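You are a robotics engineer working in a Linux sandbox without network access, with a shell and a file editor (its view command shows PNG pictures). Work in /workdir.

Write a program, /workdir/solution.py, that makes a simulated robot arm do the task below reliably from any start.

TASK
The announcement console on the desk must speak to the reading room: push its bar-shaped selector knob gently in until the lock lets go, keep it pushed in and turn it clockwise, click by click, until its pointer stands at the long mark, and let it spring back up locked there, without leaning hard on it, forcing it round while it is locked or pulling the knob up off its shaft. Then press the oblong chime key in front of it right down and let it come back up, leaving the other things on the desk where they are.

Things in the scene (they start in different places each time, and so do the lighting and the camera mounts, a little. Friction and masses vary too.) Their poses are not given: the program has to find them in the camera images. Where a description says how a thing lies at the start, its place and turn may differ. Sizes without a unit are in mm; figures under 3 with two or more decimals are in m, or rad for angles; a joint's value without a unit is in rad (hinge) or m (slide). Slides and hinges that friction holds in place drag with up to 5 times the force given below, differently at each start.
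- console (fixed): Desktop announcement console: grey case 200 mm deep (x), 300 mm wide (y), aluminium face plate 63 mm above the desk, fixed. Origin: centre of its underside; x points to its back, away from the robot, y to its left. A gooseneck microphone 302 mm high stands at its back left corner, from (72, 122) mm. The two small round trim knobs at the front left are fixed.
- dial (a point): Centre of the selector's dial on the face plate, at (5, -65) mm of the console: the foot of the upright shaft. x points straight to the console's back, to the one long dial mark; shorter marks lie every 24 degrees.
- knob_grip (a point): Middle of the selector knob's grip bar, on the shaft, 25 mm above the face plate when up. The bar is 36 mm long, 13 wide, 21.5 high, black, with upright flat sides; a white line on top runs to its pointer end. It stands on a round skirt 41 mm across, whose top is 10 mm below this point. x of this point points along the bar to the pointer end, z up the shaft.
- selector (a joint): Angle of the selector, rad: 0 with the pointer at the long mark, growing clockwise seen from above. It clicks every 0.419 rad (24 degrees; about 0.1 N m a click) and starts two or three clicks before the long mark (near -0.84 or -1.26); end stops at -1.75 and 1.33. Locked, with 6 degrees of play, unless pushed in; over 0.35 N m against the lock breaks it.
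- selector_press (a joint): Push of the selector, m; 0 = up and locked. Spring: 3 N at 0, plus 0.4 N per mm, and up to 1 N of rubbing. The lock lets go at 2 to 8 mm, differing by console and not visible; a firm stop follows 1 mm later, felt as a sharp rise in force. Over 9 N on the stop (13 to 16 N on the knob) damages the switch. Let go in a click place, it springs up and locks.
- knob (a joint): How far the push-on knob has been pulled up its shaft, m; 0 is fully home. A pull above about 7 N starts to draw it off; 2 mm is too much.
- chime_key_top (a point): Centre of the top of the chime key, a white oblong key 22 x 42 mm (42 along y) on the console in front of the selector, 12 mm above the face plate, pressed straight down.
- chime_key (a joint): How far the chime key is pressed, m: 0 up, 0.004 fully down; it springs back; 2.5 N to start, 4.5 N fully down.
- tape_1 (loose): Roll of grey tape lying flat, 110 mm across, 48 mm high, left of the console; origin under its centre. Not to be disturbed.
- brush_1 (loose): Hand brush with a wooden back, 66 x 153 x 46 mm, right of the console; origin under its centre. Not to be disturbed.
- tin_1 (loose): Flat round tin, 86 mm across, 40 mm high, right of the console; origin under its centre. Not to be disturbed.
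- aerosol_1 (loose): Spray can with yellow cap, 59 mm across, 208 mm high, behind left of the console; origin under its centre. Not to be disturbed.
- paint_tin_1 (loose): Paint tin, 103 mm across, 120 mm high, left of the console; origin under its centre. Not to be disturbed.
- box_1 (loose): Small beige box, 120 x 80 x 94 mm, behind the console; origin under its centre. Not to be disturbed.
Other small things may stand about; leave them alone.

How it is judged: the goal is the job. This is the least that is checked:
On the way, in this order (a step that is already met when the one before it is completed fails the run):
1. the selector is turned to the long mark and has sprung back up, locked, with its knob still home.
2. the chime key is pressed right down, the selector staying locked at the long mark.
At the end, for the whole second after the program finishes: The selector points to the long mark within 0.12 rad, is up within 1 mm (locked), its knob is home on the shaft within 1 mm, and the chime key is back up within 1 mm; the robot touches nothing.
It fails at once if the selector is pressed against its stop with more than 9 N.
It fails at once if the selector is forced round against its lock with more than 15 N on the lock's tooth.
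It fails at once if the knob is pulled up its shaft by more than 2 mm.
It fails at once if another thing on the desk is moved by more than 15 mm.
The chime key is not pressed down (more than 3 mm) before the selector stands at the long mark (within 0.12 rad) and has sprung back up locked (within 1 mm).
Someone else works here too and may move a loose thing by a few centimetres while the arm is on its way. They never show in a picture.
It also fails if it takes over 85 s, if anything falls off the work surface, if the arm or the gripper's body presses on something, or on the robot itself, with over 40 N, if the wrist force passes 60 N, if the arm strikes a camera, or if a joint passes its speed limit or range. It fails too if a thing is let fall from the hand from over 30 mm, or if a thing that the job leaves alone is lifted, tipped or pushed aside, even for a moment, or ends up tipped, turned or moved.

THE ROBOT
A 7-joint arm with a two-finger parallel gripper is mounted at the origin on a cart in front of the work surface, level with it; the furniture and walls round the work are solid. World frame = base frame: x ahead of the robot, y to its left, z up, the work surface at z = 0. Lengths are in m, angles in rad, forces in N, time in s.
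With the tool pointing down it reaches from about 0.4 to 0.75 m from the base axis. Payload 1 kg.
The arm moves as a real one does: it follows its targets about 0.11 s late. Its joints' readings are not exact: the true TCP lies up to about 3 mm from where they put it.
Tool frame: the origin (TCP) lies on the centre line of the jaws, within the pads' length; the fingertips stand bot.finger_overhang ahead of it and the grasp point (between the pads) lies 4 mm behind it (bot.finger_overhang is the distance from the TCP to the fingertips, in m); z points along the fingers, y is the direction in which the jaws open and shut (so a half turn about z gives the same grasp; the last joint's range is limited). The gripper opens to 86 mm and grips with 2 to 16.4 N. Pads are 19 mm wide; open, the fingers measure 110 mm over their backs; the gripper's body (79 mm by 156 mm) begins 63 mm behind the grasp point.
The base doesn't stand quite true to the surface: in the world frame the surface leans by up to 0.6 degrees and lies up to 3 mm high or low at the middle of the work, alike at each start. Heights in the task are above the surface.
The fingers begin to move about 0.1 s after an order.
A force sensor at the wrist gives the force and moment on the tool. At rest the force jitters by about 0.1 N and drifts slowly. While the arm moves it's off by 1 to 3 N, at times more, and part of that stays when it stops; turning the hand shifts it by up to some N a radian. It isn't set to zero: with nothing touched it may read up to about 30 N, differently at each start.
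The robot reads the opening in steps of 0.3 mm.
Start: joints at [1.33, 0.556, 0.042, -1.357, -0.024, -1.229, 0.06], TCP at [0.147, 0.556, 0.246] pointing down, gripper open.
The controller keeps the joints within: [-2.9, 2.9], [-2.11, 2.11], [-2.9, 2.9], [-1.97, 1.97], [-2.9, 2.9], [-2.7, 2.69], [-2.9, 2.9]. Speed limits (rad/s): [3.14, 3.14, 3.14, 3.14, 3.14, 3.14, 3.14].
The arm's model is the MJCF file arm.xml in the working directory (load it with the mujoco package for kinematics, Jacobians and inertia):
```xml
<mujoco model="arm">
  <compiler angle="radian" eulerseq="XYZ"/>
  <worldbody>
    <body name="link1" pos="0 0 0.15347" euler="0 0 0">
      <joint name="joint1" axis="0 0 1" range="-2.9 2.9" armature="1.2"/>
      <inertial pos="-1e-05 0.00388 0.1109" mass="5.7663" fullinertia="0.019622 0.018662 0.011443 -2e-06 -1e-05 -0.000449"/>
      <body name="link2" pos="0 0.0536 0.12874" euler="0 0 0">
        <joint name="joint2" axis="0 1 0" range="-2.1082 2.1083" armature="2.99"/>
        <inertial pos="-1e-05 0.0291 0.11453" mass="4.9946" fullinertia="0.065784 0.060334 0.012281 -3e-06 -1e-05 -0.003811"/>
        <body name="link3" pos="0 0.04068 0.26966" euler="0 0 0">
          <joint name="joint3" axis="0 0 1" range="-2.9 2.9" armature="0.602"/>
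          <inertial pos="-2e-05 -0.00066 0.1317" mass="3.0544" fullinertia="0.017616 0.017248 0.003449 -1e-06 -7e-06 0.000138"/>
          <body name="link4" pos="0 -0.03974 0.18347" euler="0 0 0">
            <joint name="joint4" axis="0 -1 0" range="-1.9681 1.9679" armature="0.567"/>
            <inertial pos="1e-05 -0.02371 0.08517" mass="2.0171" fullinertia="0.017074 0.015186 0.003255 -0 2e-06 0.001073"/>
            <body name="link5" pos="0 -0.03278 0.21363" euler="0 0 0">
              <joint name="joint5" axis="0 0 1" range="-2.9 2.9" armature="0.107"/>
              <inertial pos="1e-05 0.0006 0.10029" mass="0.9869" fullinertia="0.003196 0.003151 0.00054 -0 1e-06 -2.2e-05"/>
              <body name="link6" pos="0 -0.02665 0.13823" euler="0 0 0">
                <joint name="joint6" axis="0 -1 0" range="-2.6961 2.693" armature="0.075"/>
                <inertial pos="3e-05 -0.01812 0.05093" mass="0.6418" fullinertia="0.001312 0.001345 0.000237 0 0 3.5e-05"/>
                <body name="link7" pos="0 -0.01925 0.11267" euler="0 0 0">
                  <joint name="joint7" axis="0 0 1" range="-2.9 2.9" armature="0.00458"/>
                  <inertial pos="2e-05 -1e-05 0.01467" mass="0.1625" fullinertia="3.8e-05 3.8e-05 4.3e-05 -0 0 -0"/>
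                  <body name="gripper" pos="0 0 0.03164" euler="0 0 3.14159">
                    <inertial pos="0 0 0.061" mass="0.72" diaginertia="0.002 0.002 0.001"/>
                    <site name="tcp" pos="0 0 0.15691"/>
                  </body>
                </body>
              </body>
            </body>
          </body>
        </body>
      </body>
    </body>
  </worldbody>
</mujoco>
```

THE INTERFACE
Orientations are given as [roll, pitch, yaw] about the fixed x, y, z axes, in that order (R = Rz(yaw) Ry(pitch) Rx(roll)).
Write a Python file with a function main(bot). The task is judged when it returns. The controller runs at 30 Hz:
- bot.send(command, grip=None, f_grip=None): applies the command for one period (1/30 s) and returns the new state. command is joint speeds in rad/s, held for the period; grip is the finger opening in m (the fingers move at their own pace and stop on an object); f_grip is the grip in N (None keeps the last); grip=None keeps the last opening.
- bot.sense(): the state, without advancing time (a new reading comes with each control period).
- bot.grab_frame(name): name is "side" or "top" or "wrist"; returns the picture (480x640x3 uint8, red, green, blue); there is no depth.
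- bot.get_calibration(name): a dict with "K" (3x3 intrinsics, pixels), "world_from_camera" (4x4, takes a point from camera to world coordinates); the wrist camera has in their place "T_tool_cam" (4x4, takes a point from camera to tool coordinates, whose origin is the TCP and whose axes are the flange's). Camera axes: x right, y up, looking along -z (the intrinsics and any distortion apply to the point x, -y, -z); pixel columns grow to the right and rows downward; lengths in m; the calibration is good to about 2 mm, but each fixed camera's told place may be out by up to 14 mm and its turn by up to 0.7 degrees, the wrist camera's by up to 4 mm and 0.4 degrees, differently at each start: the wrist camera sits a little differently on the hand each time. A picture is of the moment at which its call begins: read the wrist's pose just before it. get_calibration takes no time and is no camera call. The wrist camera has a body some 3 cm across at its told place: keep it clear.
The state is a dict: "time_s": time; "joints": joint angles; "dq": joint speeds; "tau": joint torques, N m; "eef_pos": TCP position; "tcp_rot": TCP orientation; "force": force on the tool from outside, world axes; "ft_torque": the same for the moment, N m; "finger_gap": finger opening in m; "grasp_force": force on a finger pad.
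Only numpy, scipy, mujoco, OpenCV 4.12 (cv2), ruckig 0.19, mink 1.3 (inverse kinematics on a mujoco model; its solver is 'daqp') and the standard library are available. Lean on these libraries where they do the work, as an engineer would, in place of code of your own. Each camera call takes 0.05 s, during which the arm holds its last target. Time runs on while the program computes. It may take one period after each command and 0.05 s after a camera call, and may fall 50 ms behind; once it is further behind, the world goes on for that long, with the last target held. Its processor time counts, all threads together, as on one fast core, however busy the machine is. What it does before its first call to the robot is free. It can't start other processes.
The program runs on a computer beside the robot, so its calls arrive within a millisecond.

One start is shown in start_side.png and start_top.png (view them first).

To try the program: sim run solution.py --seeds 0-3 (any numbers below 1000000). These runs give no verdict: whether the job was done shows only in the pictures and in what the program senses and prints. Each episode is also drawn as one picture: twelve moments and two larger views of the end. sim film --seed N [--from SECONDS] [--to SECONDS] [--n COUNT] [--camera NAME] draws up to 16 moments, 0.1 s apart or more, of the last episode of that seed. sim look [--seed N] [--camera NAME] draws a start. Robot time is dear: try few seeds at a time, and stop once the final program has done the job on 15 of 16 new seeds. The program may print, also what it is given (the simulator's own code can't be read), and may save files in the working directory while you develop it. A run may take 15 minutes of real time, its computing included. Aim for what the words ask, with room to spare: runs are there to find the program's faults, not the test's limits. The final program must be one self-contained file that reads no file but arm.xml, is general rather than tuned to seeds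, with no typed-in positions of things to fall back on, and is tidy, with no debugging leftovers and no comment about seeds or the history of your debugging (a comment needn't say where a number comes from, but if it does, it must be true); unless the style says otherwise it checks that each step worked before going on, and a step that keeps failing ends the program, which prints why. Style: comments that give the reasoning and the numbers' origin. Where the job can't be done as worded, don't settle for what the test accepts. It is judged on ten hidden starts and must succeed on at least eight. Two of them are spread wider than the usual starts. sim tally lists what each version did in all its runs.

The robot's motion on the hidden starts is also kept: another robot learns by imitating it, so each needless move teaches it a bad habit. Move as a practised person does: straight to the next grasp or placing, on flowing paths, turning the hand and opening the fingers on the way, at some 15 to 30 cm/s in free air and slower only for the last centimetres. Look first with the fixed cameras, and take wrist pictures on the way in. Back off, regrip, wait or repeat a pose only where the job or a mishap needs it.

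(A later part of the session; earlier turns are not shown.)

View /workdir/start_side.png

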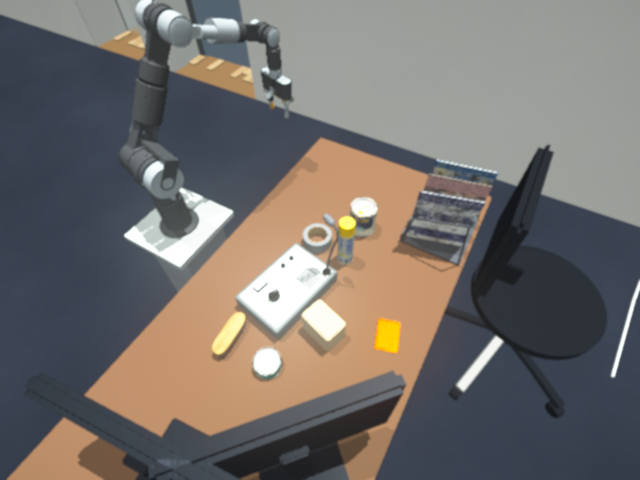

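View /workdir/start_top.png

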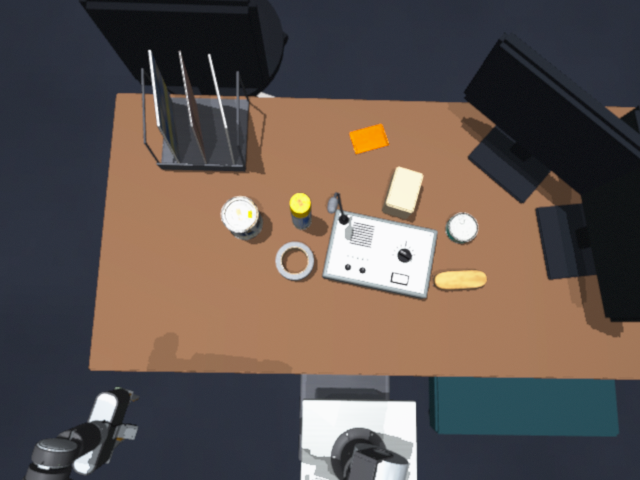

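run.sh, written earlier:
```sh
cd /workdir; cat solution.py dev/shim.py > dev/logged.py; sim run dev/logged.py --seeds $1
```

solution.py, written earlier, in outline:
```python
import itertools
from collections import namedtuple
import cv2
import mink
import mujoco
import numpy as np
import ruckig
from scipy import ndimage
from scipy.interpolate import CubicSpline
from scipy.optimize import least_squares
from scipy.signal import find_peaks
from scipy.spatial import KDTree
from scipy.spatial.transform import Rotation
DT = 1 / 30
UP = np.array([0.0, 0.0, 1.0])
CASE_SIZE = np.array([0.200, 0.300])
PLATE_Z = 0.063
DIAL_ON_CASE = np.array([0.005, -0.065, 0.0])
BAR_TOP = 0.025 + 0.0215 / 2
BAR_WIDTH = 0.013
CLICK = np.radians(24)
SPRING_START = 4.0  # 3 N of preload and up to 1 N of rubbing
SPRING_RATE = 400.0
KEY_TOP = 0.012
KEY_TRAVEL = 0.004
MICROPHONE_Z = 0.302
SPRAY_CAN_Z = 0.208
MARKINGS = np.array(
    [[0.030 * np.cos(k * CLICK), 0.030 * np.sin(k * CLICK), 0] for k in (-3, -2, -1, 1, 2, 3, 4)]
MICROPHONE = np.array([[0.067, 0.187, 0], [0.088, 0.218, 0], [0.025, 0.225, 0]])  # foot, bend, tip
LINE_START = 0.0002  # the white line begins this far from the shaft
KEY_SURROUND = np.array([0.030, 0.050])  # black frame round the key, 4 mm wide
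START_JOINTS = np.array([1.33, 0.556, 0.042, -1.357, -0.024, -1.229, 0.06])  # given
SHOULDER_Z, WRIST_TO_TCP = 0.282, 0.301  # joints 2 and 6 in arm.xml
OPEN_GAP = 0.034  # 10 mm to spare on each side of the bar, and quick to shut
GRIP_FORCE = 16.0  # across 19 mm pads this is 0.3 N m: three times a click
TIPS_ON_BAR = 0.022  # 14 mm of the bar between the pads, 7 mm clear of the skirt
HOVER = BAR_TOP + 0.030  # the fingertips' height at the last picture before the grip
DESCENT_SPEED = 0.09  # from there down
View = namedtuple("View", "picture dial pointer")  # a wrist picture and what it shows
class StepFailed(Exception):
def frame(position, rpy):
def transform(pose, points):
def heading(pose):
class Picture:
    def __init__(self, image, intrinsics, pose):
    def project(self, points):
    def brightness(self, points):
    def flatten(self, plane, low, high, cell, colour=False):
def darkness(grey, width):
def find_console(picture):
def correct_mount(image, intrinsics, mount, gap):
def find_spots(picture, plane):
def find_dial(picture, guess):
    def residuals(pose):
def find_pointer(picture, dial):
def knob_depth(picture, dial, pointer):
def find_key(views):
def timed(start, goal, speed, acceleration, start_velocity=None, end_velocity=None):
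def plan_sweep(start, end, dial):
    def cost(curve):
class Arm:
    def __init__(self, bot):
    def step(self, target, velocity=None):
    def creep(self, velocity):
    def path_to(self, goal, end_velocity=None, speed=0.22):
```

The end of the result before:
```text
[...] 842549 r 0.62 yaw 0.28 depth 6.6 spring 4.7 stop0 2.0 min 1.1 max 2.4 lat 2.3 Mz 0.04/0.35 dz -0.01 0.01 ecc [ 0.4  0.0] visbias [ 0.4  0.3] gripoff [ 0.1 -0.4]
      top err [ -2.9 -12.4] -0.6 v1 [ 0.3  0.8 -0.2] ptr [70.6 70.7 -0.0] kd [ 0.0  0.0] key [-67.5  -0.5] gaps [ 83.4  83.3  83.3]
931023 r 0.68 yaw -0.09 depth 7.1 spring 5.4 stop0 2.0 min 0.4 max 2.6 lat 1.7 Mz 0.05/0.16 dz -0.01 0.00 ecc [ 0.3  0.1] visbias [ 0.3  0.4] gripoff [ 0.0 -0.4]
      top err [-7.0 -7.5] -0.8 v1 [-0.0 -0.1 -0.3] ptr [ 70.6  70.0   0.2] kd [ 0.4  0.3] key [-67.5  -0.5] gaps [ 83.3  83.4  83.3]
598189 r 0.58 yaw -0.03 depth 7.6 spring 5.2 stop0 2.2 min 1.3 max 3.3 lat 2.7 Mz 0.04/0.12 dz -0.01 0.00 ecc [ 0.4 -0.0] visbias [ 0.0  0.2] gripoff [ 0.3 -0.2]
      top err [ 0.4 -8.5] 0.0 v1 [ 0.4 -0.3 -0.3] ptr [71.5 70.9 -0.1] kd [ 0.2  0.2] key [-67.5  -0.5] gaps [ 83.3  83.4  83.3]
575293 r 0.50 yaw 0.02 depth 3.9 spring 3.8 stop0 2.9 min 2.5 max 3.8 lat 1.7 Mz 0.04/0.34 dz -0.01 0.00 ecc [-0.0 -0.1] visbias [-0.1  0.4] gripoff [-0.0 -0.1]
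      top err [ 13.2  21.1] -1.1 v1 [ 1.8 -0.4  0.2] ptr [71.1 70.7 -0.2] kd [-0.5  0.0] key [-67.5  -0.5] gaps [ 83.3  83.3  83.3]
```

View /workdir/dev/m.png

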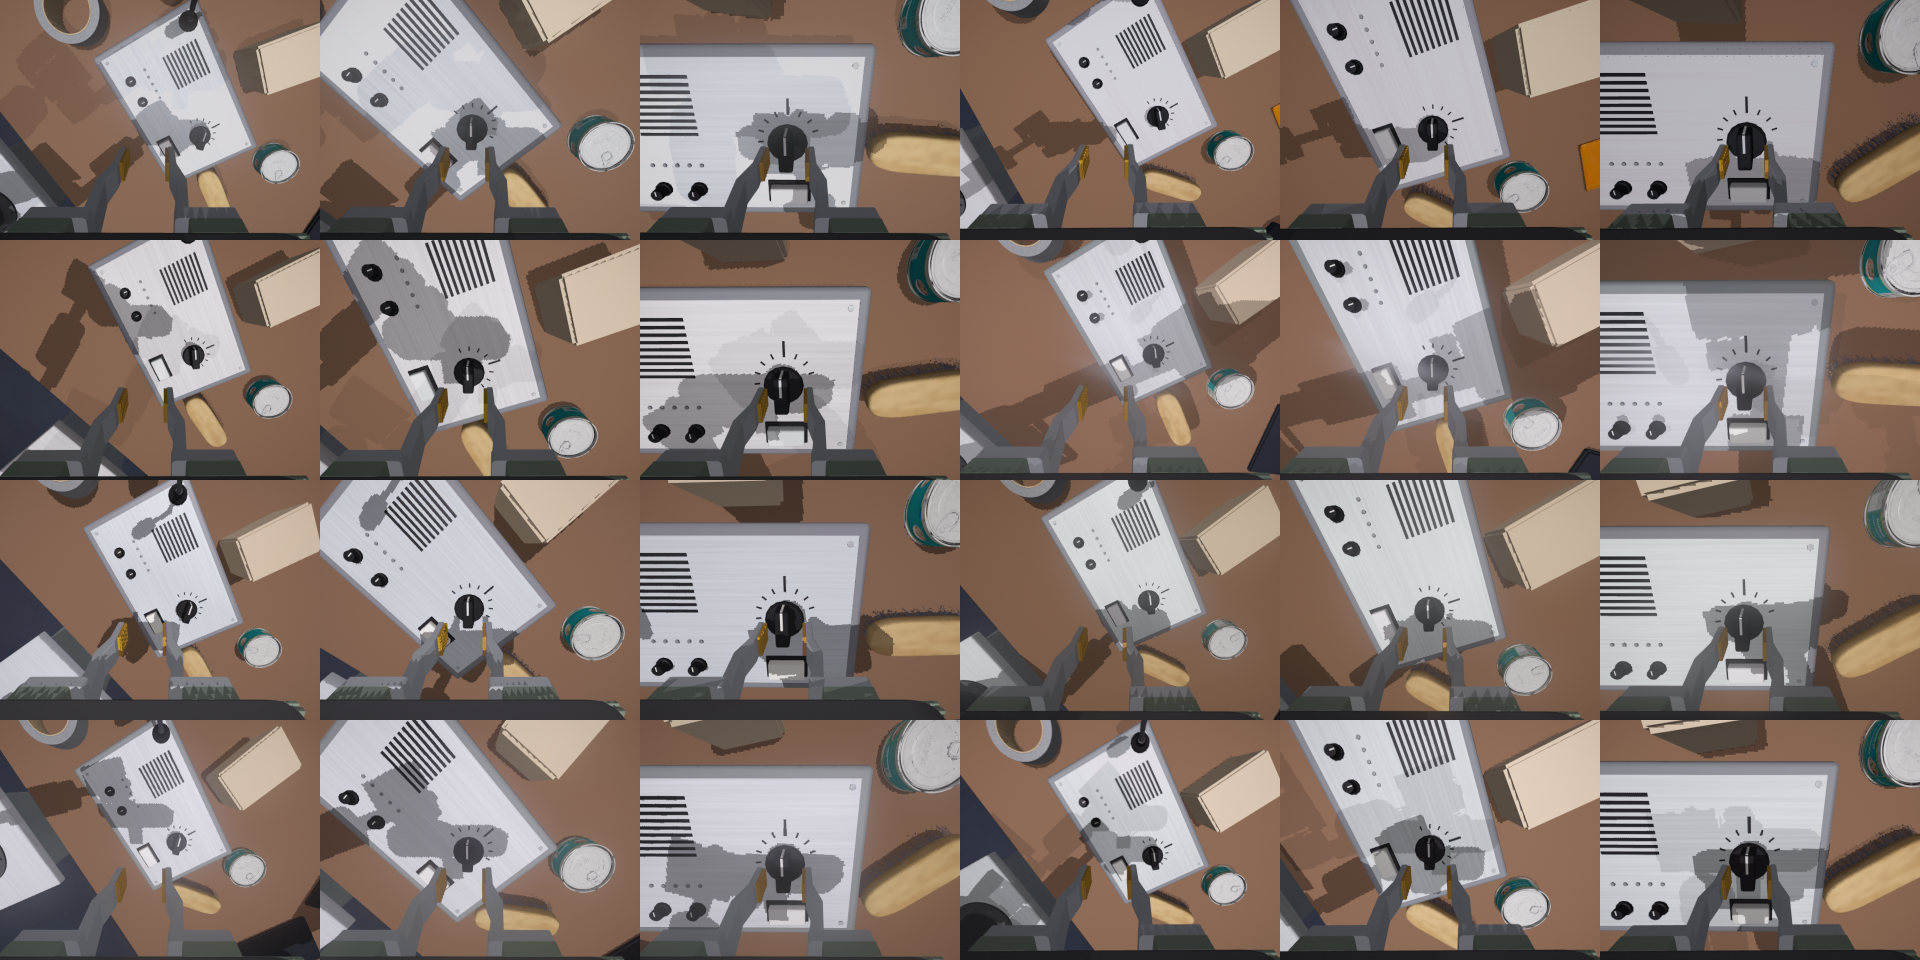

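```bash
cd /workdir; cat > dev/chk.py <<'E'
import sys,pickle,glob,os,numpy as np
for f in sorted(glob.glob('dev/log_*'),key=os.path.getmtime)[-int(sys.argv[1]):]:
    log,_=pickle.load(open(f,'rb')); T=lambda t:[l for l in log if l['tag']==t]
    zs=[l for l in T('grip_bar') if l['finger_gap']>.017][-3:]; zm=np.mean([l['ft_torque'][2] for l in zs]); z=np.mean([l['force'] for l in zs],0); U=T('turn_to_mark')
    A=[l for l in log if l['time_s']>T('let_go')[-1]['time_s']]; z2=np.mean([l['force'] for l in A[4:20]],0)
    B=np.array([l['force'] for l in log if l['time_s']<zs[0]['time_s']])
    print(f,'guardMz %.2f endMz %.2f freeMz %.2f'%(max(l['ft_torque'][2]-zm for l in U if U[0]['tcp_rot'][2]-l['tcp_rot'][2]<.13),U[-1]['ft_torque'][2]-zm,A[6]['ft_torque'][2]-zm),'zero shift',(z2-z).round(1),'pad after release %.1f'%max(l['grasp_force'] for l in A[:25]),'approach dev %.1f'%np.linalg.norm(B-B.mean(0),axis=1).max())
E
python dev/chk.py 11
for s in $(seq 200 259); do f=$(sim look --seed $s --camera top | awk '{print $2}'); mv $f dev/top/$s.png; done
python - <<'E'
from solution import *
K=np.array([[466.7077,0,322.0883],[0,466.7077,240.9474],[0,0,1]]);T=np.array([[-0.0031,0.9839,-0.1788,0.3766],[-1.,-0.0025,0.0037,0.1451],[0.0032,0.1788,0.9839,1.3788],[0,0,0,1]])
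R=[]
for i in range(200,260):
    try: g=find_console(Picture(cv2.imread(f'dev/top/{i}.png')[...,::-1].copy(),K,T)); R.append([i,np.hypot(*g[:2,3]),g[1,3],heading(g)])
    except StepFailed: print('FAIL',i)
R=np.array(R); np.set_printoptions(precision=2,suppress=True)
for k in (1,2,3): print(R[R[:,k].argsort()][[0,1,-2,-1]])
E
```

```text
dev/log_305582.pkl guardMz 0.08 endMz -0.01 freeMz 0.02 zero shift [-0.2 -0.1 -0.5] pad after release 1.0 approach dev 2.9
dev/log_4425.pkl guardMz 0.08 endMz -0.19 freeMz -0.21 zero shift [ 0.1  0.3 -0.1] pad after release 0.0 approach dev 3.6
dev/log_628551.pkl guardMz 0.08 endMz -0.39 freeMz -0.41 zero shift [ 1.2  0.5 -0. ] pad after release 0.0 approach dev 3.3
dev/log_42990.pkl guardMz 0.09 endMz 0.07 freeMz 0.05 zero shift [-0.3 -0.5  0.3] pad after release 0.0 approach dev 2.9
dev/log_743449.pkl guardMz 0.08 endMz 0.95 freeMz 0.96 zero shift [ 1.8 -1.  -0.5] pad after release 0.0 approach dev 3.1
dev/log_575034.pkl guardMz 0.09 endMz 0.04 freeMz 0.03 zero shift [ 0.4  0.1 -0.7] pad after release 0.0 approach dev 3.2
dev/log_189852.pkl guardMz 0.09 endMz 0.19 freeMz 0.17 zero shift [-0.1 -0.1 -0. ] pad after release 0.0 approach dev 3.5
dev/log_842549.pkl guardMz 0.06 endMz -0.34 freeMz -0.34 zero shift [-0.8  0.  -0.2] pad after release 1.3 approach dev 3.7
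dev/log_931023.pkl guardMz 0.09 endMz 0.07 freeMz 0.08 zero shift [ 1.8 -0.4  0.3] pad after release 1.5 approach dev 3.1
dev/log_598189.pkl guardMz 0.07 endMz -0.10 freeMz -0.11 zero shift [ 0.4 -0.6  0.1] pad after release 1.3 approach dev 3.0
dev/log_575293.pkl guardMz 0.10 endMz 0.31 freeMz 0.35 zero shift [ 1.6 -1.4 -0.3] pad after release 0.0 approach dev 3.4
[[223.     0.47  -0.12  -0.11]
 [224.     0.48  -0.01   0.1 ]
 [240.     0.71  -0.2   -0.3 ]
 [213.     0.72  -0.02   0.29]]
[[240.     0.71  -0.2   -0.3 ]
 [244.     0.62  -0.13   0.17]
 [200.     0.52   0.16  -0.02]
 [256.     0.55   0.18  -0.31]]
[[216.     0.52  -0.13  -0.67]
 [251.     0.6   -0.11  -0.37]
 [237.     0.68   0.01   0.39]
 [220.     0.56  -0.03   0.42]]
```

```bash
cd /workdir; for s in 223 224 240 213 256 216 237 220; do sh dev/run.sh $s | grep -v -e printed -e '1 run'; done; python dev/sum.py 8; python dev/chk.py 8
python - <<'E'
import glob,os,cv2,numpy as np
fs=sorted(glob.glob('pics/film_*'),key=os.path.getmtime)[-16:]
im=[cv2.resize(cv2.imread(f)[675:],None,fx=.42,fy=.42,interpolation=cv2.INTER_AREA) for f in fs]; print(fs)
cv2.imwrite('dev/z.png',np.vstack([np.hstack(im[i:i+4]) for i in range(0,16,4)]))
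E
```

View /workdir/dev/z.png

```bash
cd /workdir; sim tally; sed -n '1,66p;/^def first_look/,$p' solution.py
```

```text
seed 223: ran (13.55 s)
  peaks (forces smoothed over 0.04 s; joint_speed as a share of its limit): {'wrist_N': 13.81, 'joint_speed': 0.29}
    Selector locked, pointer +0.002 rad from the mark.
    Chime key pressed 4.3 mm.
    dev/log_405143.pkl
seed 223 drawn, picture: /workdir/pics/film_21_223.png
seed 224: ran (13.02 s)
  peaks (forces smoothed over 0.04 s; joint_speed as a share of its limit): {'wrist_N': 13.69, 'joint_speed': 0.28}
    Selector locked, pointer -0.005 rad from the mark.
    Chime key pressed 4.5 mm.
    dev/log_39019.pkl
seed 224 drawn, picture: /workdir/pics/film_22_224.png
seed 240: ran (14.48 s)
  peaks (forces smoothed over 0.04 s; joint_speed as a share of its limit): {'wrist_N': 9.95, 'joint_speed': 0.28}
    Selector locked, pointer +0.001 rad from the mark.
    Chime key pressed 4.2 mm.
    dev/log_370155.pkl
seed 240 drawn, picture: /workdir/pics/film_23_240.png
seed 213: ran (13.55 s)
  peaks (forces smoothed over 0.04 s; joint_speed as a share of its limit): {'wrist_N': 9.49, 'joint_speed': 0.28}
    Selector locked, pointer -0.008 rad from the mark.
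    Chime key pressed 4.4 mm.
    dev/log_634271.pkl
seed 213 drawn, picture: /workdir/pics/film_24_213.png
seed 256: ran (12.25 s)
  peaks (forces smoothed over 0.04 s; joint_speed as a share of its limit): {'wrist_N': 13.26, 'joint_speed': 0.27}
    Selector locked, pointer -0.004 rad from the mark.
    Chime key pressed 4.3 mm.
    dev/log_779080.pkl
seed 256 drawn, picture: /workdir/pics/film_25_256.png
seed 216: ran (12.52 s)
  peaks (forces smoothed over 0.04 s; joint_speed as a share of its limit): {'wrist_N': 14.55, 'joint_speed': 0.27}
    Selector locked, pointer -0.001 rad from the mark.
    Chime key pressed 4.1 mm.
    dev/log_23704.pkl
seed 216 drawn, picture: /workdir/pics/film_26_216.png
seed 237: ran (14.98 s)
  peaks (forces smoothed over 0.04 s; joint_speed as a share of its limit): {'wrist_N': 10.94, 'joint_speed': 0.28}
    Selector locked, pointer +0.005 rad from the mark.
    Chime key pressed 4.4 mm.
    dev/log_945092.pkl
seed 237 drawn, picture: /workdir/pics/film_27_237.png
seed 220: ran (12.65 s)
  peaks (forces smoothed over 0.04 s; joint_speed as a share of its limit): {'wrist_N': 12.24, 'joint_speed': 0.28}
    Selector locked, pointer -0.002 rad from the mark.
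    Chime key pressed 4.4 mm.
    dev/log_464238.pkl
seed 220 drawn, picture: /workdir/pics/film_28_220.png
405143 r 0.49 yaw -0.03 depth 6.7 spring 4.8 stop0 3.0 min 2.5 max 3.5 lat 1.3 Mz 0.03/0.22 dz -0.01 0.00 ecc [ 0.0  0.0] visbias [ 0.3  0.5] gripoff [-0.0 -0.5]
      top err [  7.5  19.4] -0.7 v1 [ 0.4  0.1  0.1] ptr [ 70.3  70.5   0.1] kd [ 0.0 -0.2] key [-67.5  -0.5] gaps [ 83.3  83.3  83.3]
39019 r 0.49 yaw 0.19 depth 7.5 spring 5.3 stop0 2.8 min 1.8 max 3.6 lat 2.9 Mz 0.04/0.13 dz -0.01 0.00 ecc [ 0.3 -0.0] visbias [ 0.0  0.1] gripoff [ 0.0 -0.1]
      top err [-8.9  8.1] -0.5 v1 [ 0.5  0.4 -0.3] ptr [46.8 47.2 -0.3] kd [-0.2  0.0] key [-67.5   0.5] gaps [ 83.3  83.4  83.3]
370155 r 0.67 yaw -0.33 depth 7.6 spring 5.4 stop0 1.8 min 1.8 max 3.0 lat 4.7 Mz 0.06/0.12 dz -0.02 0.00 ecc [-0.5 -0.1] visbias [-0.3  0.2] gripoff [-0.3 -0.0]
      top err [-10.0  -5.1] -0.7 v1 [ 0.1 -0.7  0.4] ptr [ 71.3  71.4   0.0] kd [-0.2  0.0] key [-67.5  -0.5] gaps [ 83.3  83.3  83.3]
634271 r 0.70 yaw 0.30 depth 7.2 spring 5.4 stop0 1.7 min 0.8 max 2.2 lat 2.5 Mz 0.04/0.18 dz -0.01 0.00 ecc [ 0.2  0.0] visbias [ 0.2  0.1] gripoff [ 0.1 -0.1]
      top err [-8.9  9.8] 0.0 v1 [-0.0 -0.2 -0.3] ptr [46.8 47.2 -0.5] kd [ 0.4  0.2] key [-67.5  -0.5] gaps [ 83.3  83.4  83.3]
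779080 r 0.52 yaw -0.32 depth 6.6 spring 5.1 stop0 2.5 min 2.0 max 3.1 lat 3.2 Mz 0.05/0.17 dz -0.02 0.00 ecc [ 0.6 -0.0] visbias [-0.1 -0.3] gripoff [ 0.2  0.1]
      top err [ 6.5  0.3] -0.3 v1 [ 1.3  0.2  0.1] ptr [48.4 47.8 -0.2] kd [ 0.0  0.2] key [-67.5  -0.5] gaps [ 83.3  83.4  83.4]
23704 r 0.50 yaw -0.64 depth 5.3 spring 4.5 stop0 3.2 min 2.3 max 3.8 lat 2.1 Mz 0.03/0.17 dz -0.02 0.00 ecc [ 0.5  0.1] visbias [ 0.1  0.3] gripoff [ 0.4 -0.1]
      top err [-0.1 10.2] -0.1 v1 [ 0.5 -0.1 -0.2] ptr [47.6 47.1 -0.0] kd [ 0.0  0.0] key [-67.5  -0.5] gaps [ 83.3  83.3  83.4]
945092 r 0.69 yaw 0.40 depth 8.8 spring 6.1 stop0 1.7 min 1.4 max 2.6 lat 2.4 Mz 0.02/0.14 dz -0.01 0.01 ecc [-0.1  0.0] visbias [-0.1  0.4] gripoff [ 0.1 -0.4]
      top err [-11.5   9.0] -0.9 v1 [ 0.1 -0.4  0.2] ptr [ 69.5  69.8   0.3] kd [ 0.0  0.3] key [-67.5  -0.5] gaps [ 83.3  83.3  83.4]
464238 r 0.55 yaw 0.40 depth 5.5 spring 4.4 stop0 3.0 min 1.9 max 3.2 lat 2.7 Mz 0.04/0.43 dz -0.02 0.00 ecc [ 0.3 -0.1] visbias [ 0.3  0.1] gripoff [-0.0 -0.2]
      top err [ 4.6  6.3] 0.2 v1 [-0.1 -0.0 -0.4] ptr [46.9 47.1 -0.1] kd [ 0.4  0.2] key [-67.5  -0.5] gaps [ 83.3  83.4  83.3]
dev/log_405143.pkl guardMz 0.09 endMz 0.13 freeMz 0.12 zero shift [-0.1 -0.5 -0.5] pad after release 0.9 approach dev 2.7
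dev/log_39019.pkl guardMz 0.08 endMz 0.11 freeMz 0.13 zero shift [ 0.5  0.5 -0.3] pad after release 0.9 approach dev 2.9
dev/log_370155.pkl guardMz 0.09 endMz -0.09 freeMz -0.12 zero shift [3.4 1.9 0.2] pad after release 1.4 approach dev 3.1
dev/log_634271.pkl guardMz 0.07 endMz -0.12 freeMz -0.14 zero shift [1.6 1.4 0.5] pad after release 1.4 approach dev 3.3
dev/log_779080.pkl guardMz 0.09 endMz 0.14 freeMz 0.13 zero shift [-0.1  0.4 -0.1] pad after release 0.8 approach dev 2.8
dev/log_23704.pkl guardMz 0.07 endMz 0.14 freeMz 0.15 zero shift [-0.4  0.9  0.1] pad after release 0.0 approach dev 2.8
dev/log_945092.pkl guardMz 0.07 endMz -0.12 freeMz -0.15 zero shift [ 1.2 -0.8  0.1] pad after release 1.9 approach dev 4.0
dev/log_464238.pkl guardMz 0.17 endMz 0.43 freeMz 0.41 zero shift [-0.3  0.6 -0.3] pad after release 0.0 approach dev 3.4
['pics/film_20_101.png', 'pics/film_20_102.png', 'pics/film_20_103.png', 'pics/film_20_104.png', 'pics/film_20_105.png', 'pics/film_20_106.png', 'pics/film_20_107.png', 'pics/film_20_108.png', 'pics/film_21_223.png', 'pics/film_22_224.png', 'pics/film_23_240.png', 'pics/film_24_213.png', 'pics/film_25_256.png', 'pics/film_26_216.png', 'pics/film_27_237.png', 'pics/film_28_220.png']
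```

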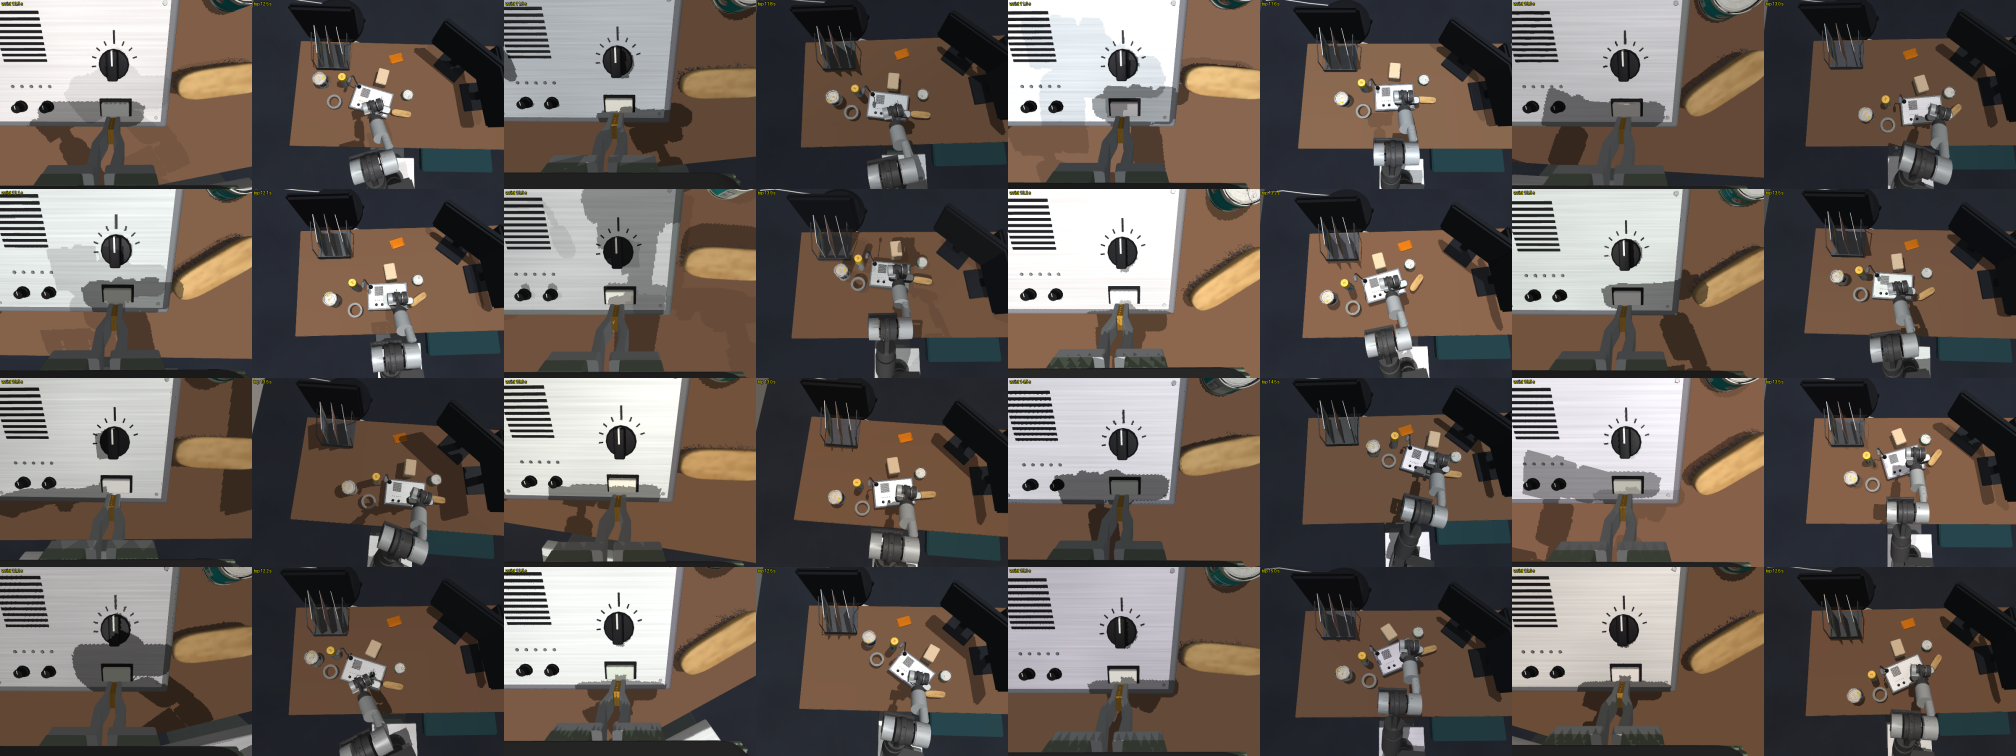

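```text
version 1, dev/p0.py: 2 runs, on seeds 0-1; peak wrist force 1 N, highest fall 0 mm, largest shift of a thing to be left alone 0 mm
version 2, dev/p1.py: 1 runs, on seeds 1; peak wrist force 2 N, highest fall 0 mm, largest shift of a thing to be left alone 0 mm
version 3, dev/logged.py: 1 runs, on seeds 1; peak wrist force 15 N, highest fall 0 mm, largest shift of a thing to be left alone 0 mm
version 4, dev/logged.py: 4 runs, on seeds 13-14,30,40; peak wrist force 15 N, highest fall 0 mm, largest shift of a thing to be left alone 0 mm
version 5, dev/logged.py: 1 runs, on seeds 40; peak wrist force 14 N, highest fall 0 mm, largest shift of a thing to be left alone 0 mm
version 6, dev/logged.py: 3 runs, on seeds 13-14,40; peak wrist force 14 N, highest fall 0 mm, largest shift of a thing to be left alone 0 mm
version 7, dev/logged.py: 16 runs, on seeds 101-108,213,216,220,223-224,237,240,256; peak wrist force 15 N, highest fall 0 mm, largest shift of a thing to be left alone 0 mm
The program as it stands hasn't run.
"""Set the announcement console's selector to the long mark, then sound the chime.

The top camera finds the console to a few centimetres. Wrist pictures taken on the
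way in place the dial to about a millimetre and show the pointer and the key. The
hand grips the bar, pushes until it feels the stop (the one sure sign that the lock
has let go), turns, and opens while still down, so that the knob springs up by
itself and is never pulled. A picture confirms this before the key is pressed.

Units are m, rad, N and s. "Given" marks a number from the task description.
"""
import itertools
from collections import namedtuple

import cv2
import mink
import mujoco
import numpy as np
import ruckig
from scipy import ndimage
from scipy.interpolate import CubicSpline
from scipy.optimize import least_squares
from scipy.signal import find_peaks
from scipy.spatial import KDTree
from scipy.spatial.transform import Rotation

cv2.setNumThreads(1)  # the time of all threads is charged, so more gain nothing

DT = 1 / 30
UP = np.array([0.0, 0.0, 1.0])

# The console (given). Heights are above the face plate unless they end in _Z.
CASE_SIZE = np.array([0.200, 0.300])
PLATE_Z = 0.063
DIAL_ON_CASE = np.array([0.005, -0.065, 0.0])
BAR_TOP = 0.025 + 0.0215 / 2
BAR_WIDTH = 0.013
CLICK = np.radians(24)
SPRING_START = 4.0  # 3 N of preload and up to 1 N of rubbing
SPRING_RATE = 400.0
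KEY_TOP = 0.012
KEY_TRAVEL = 0.004
MICROPHONE_Z = 0.302
SPRAY_CAN_Z = 0.208

# The console's design in the dial's frame (x to the long mark), measured in pictures.
# The dark flat markings: short marks, long mark, near ends of the grille's slots, lamps.
MARKINGS = np.array(
    [[0.030 * np.cos(k * CLICK), 0.030 * np.sin(k * CLICK), 0] for k in (-3, -2, -1, 1, 2, 3, 4)]
    + [[0.0353, 0, 0]]
    + [[0.005 + 0.0075 * k, 0.096, 0] for k in range(9)]
    + [[-0.033, 0.099 + 0.014 * k, 0] for k in range(5)])
MICROPHONE = np.array([[0.067, 0.187, 0], [0.088, 0.218, 0], [0.025, 0.225, 0]])  # foot, bend, tip
LINE_START = 0.0002  # the white line begins this far from the shaft
KEY_SURROUND = np.array([0.030, 0.050])  # black frame round the key, 4 mm wide

# The robot.
START_JOINTS = np.array([1.33, 0.556, 0.042, -1.357, -0.024, -1.229, 0.06])  # given
SHOULDER_Z, WRIST_TO_TCP = 0.282, 0.301  # joints 2 and 6 in arm.xml
OPEN_GAP = 0.034  # 10 mm to spare on each side of the bar, and quick to shut
GRIP_FORCE = 16.0  # across 19 mm pads this is 0.3 N m: three times a click
TIPS_ON_BAR = 0.022  # 14 mm of the bar between the pads, 7 mm clear of the skirt
HOVER = BAR_TOP + 0.030  # the fingertips' height at the last picture before the grip
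DESCENT_SPEED = 0.09  # from there down

View = namedtuple("View", "picture dial pointer")  # a wrist picture and what it shows

def first_look(bot):
    for camera in ("top", "side"):
        calibration = bot.get_calibration(camera)
        try:
            return find_console(Picture(bot.grab_frame(camera), calibration["K"],
                                        calibration["world_from_camera"]))
        except StepFailed as reason:
            print(f"{camera} camera: {reason}.")
    raise StepFailed("neither fixed camera shows the console")


def look(arm, guess):
    """Read the dial without stopping; only if that fails, try other viewpoints at rest."""
    for viewpoint in (None, (0.11, 2 * CLICK), (0.15, 0.0)):
        if viewpoint:
            arm.move(arm.tips_at(guess, viewpoint[0] * UP, viewpoint[1]))
        picture = arm.picture()
        try:
            dial = find_dial(picture, guess)
            return View(picture, dial, find_pointer(picture, dial))
        except StepFailed as reason:
            print(f"wrist camera: {reason}.")
    raise StepFailed("the wrist camera cannot read the dial")


def click_place(view):
    """The pointer's click. Gripping at this angle centres the knob in the lock's play."""
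    return CLICK * round(view.pointer / CLICK)


def sweep_in(arm, dial):
    """Sweep towards the knob, narrowing the fingers and turning the hand on the way."""
    start, end = arm.target, arm.tips_at(dial, HOVER * UP, 2.5 * CLICK)  # two or three clicks
    curve = plan_sweep(start[:3], end[:3], dial)
    distance = np.r_[0, np.cumsum(np.linalg.norm(np.diff(curve, axis=0), axis=1))]
    yaw = np.interp(distance, distance[[0, -1]], [start[3], end[3]])
    sweep = CubicSpline(distance, np.c_[curve, yaw])
    arm.gap = OPEN_GAP
    # Hand over, still moving, 12 cm before the end: the plate is then in view, and
    # there is room left to bend the path by the fixed camera's error.
    for (covered,), (speed,) in timed([0], [distance[-1] - 0.12], [0.3], [0.8], None, [0.16]):
        arm.step(sweep(covered), sweep(covered, 1) * speed)


def grip_bar(arm, view):
    """Go down round the bar and grip it; gives the force sensor's reading when free."""
    before = arm.load
    goal = arm.tips_at(view.dial, TIPS_ON_BAR * UP, click_place(view))
    for target, velocity in arm.path_to(goal, speed=DESCENT_SPEED):
        arm.step(target, velocity)
        if (arm.load - before)[2] > 7:  # more than twice the sensor's error in motion
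            raise StepFailed("the fingers met something on the way down")
    # The arm comes to rest while the fingers shut, so the last readings before they
    # touch give the sensor's zero without a pause.
    arm.gap = 0.0
    free, held = [arm.load], 0
    for _ in range(45):
        arm.step(arm.target)
        if arm.state["finger_gap"] > BAR_WIDTH + 0.004 and arm.state["grasp_force"] < 0.5:
            free.append(arm.load)
        held = held + 1 if arm.state["grasp_force"] > GRIP_FORCE / 2 else 0
        if held >= 2 and abs(arm.state["finger_gap"] - BAR_WIDTH) < 0.002:
            return np.mean(free[-3:], axis=0)
    raise StepFailed("the fingers did not shut on the bar")


def push_in(arm, zero, start_depth):
    """Push the knob down until the stop is felt; gives the spring's force there."""
    top = arm.height
    preloads, felt = [SPRING_START], 0
    while top - arm.target[2] < 0.016:  # 9 mm of travel at most, and the arm's own give
        travel = top - arm.height
        depth = start_depth + travel
        # The arm yields about 1 mm per 4 N and obeys 0.11 s late, so meeting the stop at
        # 3 mm/s leaves some 3 N on it. No stop comes before 3 mm: the start is quicker.
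        speed = 0.006 if start_depth + top - arm.target[2] < 0.002 else 0.003
        arm.creep([0, 0, -speed, 0])
        preload = (arm.load - zero)[2] - SPRING_RATE * depth  # constant until the stop
        excess = preload - np.median(preloads)
        stalled = top - arm.height - travel < 0.5 * speed * DT
        # Sensor error alone can raise the force and joint friction alone can stall the
        # hand, but only the stop does both.
        felt = felt + 1 if excess > 1.0 and stalled and depth > 0.002 else 0
        if felt >= 2 or (excess > 3.5 and depth > 0.002):
            return np.median(preloads) + SPRING_RATE * depth
        if excess > 4.5:
            raise StepFailed("the knob does not go in")
        if travel > 0.0005 and not stalled:
            preloads.append(preload)
    raise StepFailed("the knob's stop was not felt")


def turn_to_mark(arm, dial, zero, spring_force):
    """Turn the pushed-in knob through its clicks, resting lightly on the stop."""
    bottom, start, goal = arm.height, arm.yaw, heading(dial)
    # The mild acceleration crosses the lock's play slowly, in time to feel it if shut.
    yaws = [yaw for (yaw,), _ in timed([arm.target[3]], [goal], [0.8], [1.5])]
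    on_stop = arm.load[2] - zero[2] - spring_force
    for yaw in yaws + [goal] * 20:
        load, risen = arm.load - zero, arm.height - bottom
        on_stop += 0.3 * (load[2] - spring_force - on_stop)  # smoothed: noisy in motion
        # A shut lock shows within its 6 degrees of play, as a moment between a click's
        # (0.1 N m) and the breaking one (0.35). Further round the moment's reading
        # drifts by as much, so the height takes over: the lock catches 1 mm up.
        if start - arm.yaw < 0.13 and load[3] > 0.22:
            raise StepFailed("the knob resists turning")
        if risen > 0.0008:
            raise StepFailed("the knob is coming up")
        if on_stop > 7.0:  # 9 N damages the switch
            raise StepFailed("the hand is leaning on the stop")
        # A grip slightly off the shaft drags the hand sideways, and each mm towards the
        # base was measured to add 3 to 4 N on the stop. The shoulder has too much friction
        # to take that back by rising, but the wrist does so by leaning the same way.
        if on_stop > 3.0 and risen < 0.0002:
            arm.lean = min(arm.lean + 0.002 * (on_stop - 3.0) * DT, 0.004)
        sink = 0.003 * DT if risen > 0.0002 and on_stop < 3.0 else 0.0
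        arm.step([*arm.target[:2], arm.target[2] - sink, yaw])
        if yaw == goal and abs(arm.yaw - goal) < 0.015:
            return
    raise StepFailed("the hand did not reach the long mark")


def let_go(arm):
    """Open the fingers before rising, so that nothing can pull on the knob."""
    arm.gap = OPEN_GAP
    for _ in range(30):
        arm.step(arm.target)
        if arm.state["grasp_force"] < 1 and arm.state["finger_gap"] > BAR_WIDTH + 0.001:
            arm.lean = 0.0
            return
    raise StepFailed("the fingers did not open")


def rise_over_knob(arm, dial, height):
    """Go up without turning, since the bar may still be between the fingers."""
    arm.move(arm.tips_at(dial, height * UP, arm.target[3] - heading(dial)))


def set_selector(arm, dial):
    """Bring the selector to the long mark, locked; gives the views taken on the way."""
    views, depth = [look(arm, dial)], 0.0
    for _ in range(3):
        arm.move(arm.tips_at(views[-1].dial, HOVER * UP, click_place(views[-1])),
                 [0, 0, -DESCENT_SPEED, 0])
        view = look(arm, views[-1].dial)
        try:
            zero = grip_bar(arm, view)
            turn_to_mark(arm, view.dial, zero, push_in(arm, zero, depth))
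        except StepFailed as reason:
            print(f"Letting go of the knob: {reason}.")
            let_go(arm)
            rise_over_knob(arm, view.dial, HOVER)
        else:
            # The bar now points away from the key, so the open fingers need only clear
            # the skirt and can slide off along it.
            let_go(arm)
            leaving = view.dial[:3, :3] @ [-0.04, 0, 0.02]
            arm.move(arm.tips_at(view.dial, [-0.008, 0, TIPS_ON_BAR + 0.006]), [*leaving, 0])
        result = look(arm, view.dial)
        views += [view, result]
        depth = max(knob_depth(*result), 0.0)
        # A knob that has not locked stays at least 2 mm down.
        if abs(result.pointer) < 0.1 and depth < 0.0015:
            print(f"Selector locked, pointer {result.pointer:+.3f} rad from the mark.")
            return views
        print(f"Pointer {result.pointer:+.2f} rad from the mark, knob {1000 * depth:.1f} mm down.")
        rise_over_knob(arm, result.dial, HOVER + 0.015)  # with a run-up for the descent
    raise StepFailed("the selector would not lock at the long mark")


def press_key(arm, dial, key):
    """One stroke on the key with shut fingers; gives how far it went down under them."""
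    speed = 0.01  # with the arm's lag, this ends the stroke at about 13 N
    for target, velocity in arm.path_to(arm.tips_at(dial, key + 0.012 * UP), [0, 0, -0.03, 0]):
        arm.step(target, velocity)
        # Half the bar and half a pad are 28 mm; beyond that the fingers may shut.
        if np.linalg.norm(arm.state["eef_pos"][:2] - dial[:2, 3]) > 0.030:
            arm.gap = 0.0
    arm.move(arm.tips_at(dial, key + 0.003 * UP), [0, 0, -speed, 0])
    forces, heights = [], []
    lowest = arm.tips_at(dial, key - (KEY_TRAVEL + 0.007) * UP)[2]  # 7 mm for error and give
    travel = 0.0
    while arm.target[2] > lowest:
        arm.creep([0, 0, -speed, 0])
        forces.append(arm.load[2])
        heights.append(arm.height)
        pressing = np.array(forces) - np.median(forces[:5])  # the first readings are in free air
        if pressing[-1] > 6.5:  # 2 N more than the spring gives when fully down
            travel = heights[np.flatnonzero(pressing < 1.25)[-1]] - arm.height
            break
    arm.move(arm.tips_at(dial, key + 0.035 * UP))
    return travel


def sound_chime(arm, views):
    for _ in range(2):
        travel = press_key(arm, views[-1].dial, find_key(views))
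        print(f"Chime key pressed {1000 * travel:.1f} mm.")
        if travel > 0.8 * KEY_TRAVEL:
            return
    raise StepFailed("the chime key would not go right down")


def main(bot):
    try:
        arm = Arm(bot)
        dial = first_look(bot)
        sweep_in(arm, dial)
        sound_chime(arm, set_selector(arm, dial))
    except StepFailed as reason:
        print(f"Stopped: {reason}.")
```

```bash
cd /workdir; cat solution.py dev/shim.py | cmp - dev/logged.py && echo "same code as tested"; sim run solution.py --seeds 300; sim tally | tail -3; cp $(ls -t pics/film_*_300.png | head -1) dev/last.png
```

View /workdir/dev/last.png

```text
same code as tested
seed 300: ran (12.68 s)
  peaks (forces smoothed over 0.04 s; joint_speed as a share of its limit): {'wrist_N': 12.64, 'joint_speed': 0.28}
  printed:
    Selector locked, pointer -0.001 rad from the mark.
    Chime key pressed 4.4 mm.
seed 300 drawn, picture: /workdir/pics/film_29_300.png
1 run
version 6, dev/logged.py: 3 runs, on seeds 13-14,40; peak wrist force 14 N, highest fall 0 mm, largest shift of a thing to be left alone 0 mm
version 7, dev/logged.py: 16 runs, on seeds 101-108,213,216,220,223-224,237,240,256; peak wrist force 15 N, highest fall 0 mm, largest shift of a thing to be left alone 0 mm
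version 8, solution.py as it stands: 1 runs, on seeds 300; peak wrist force 13 N, highest fall 0 mm, largest shift of a thing to be left alone 0 mm
```

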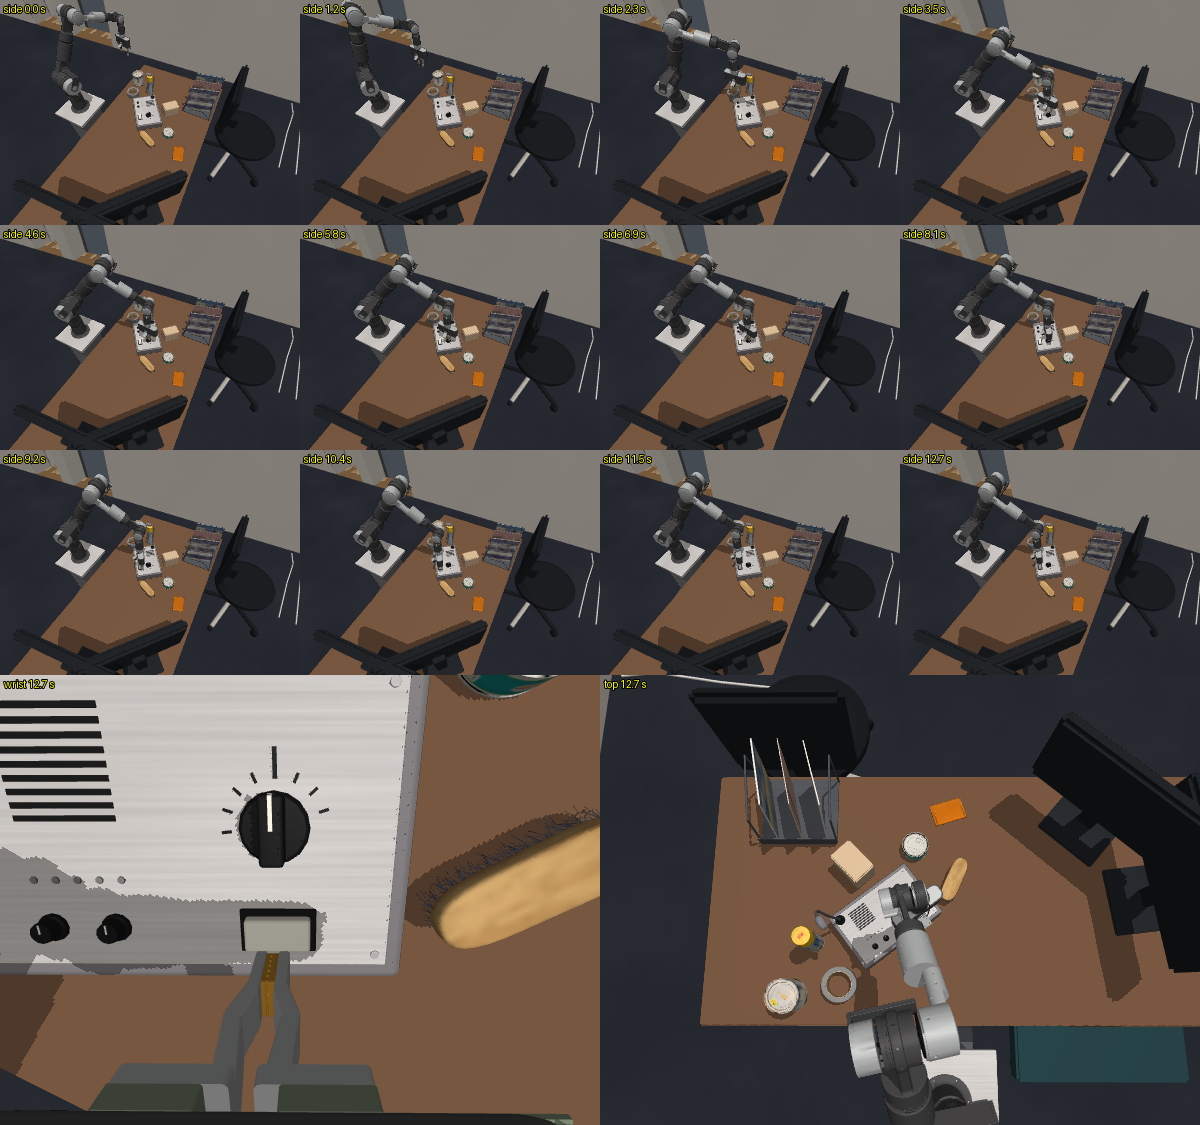

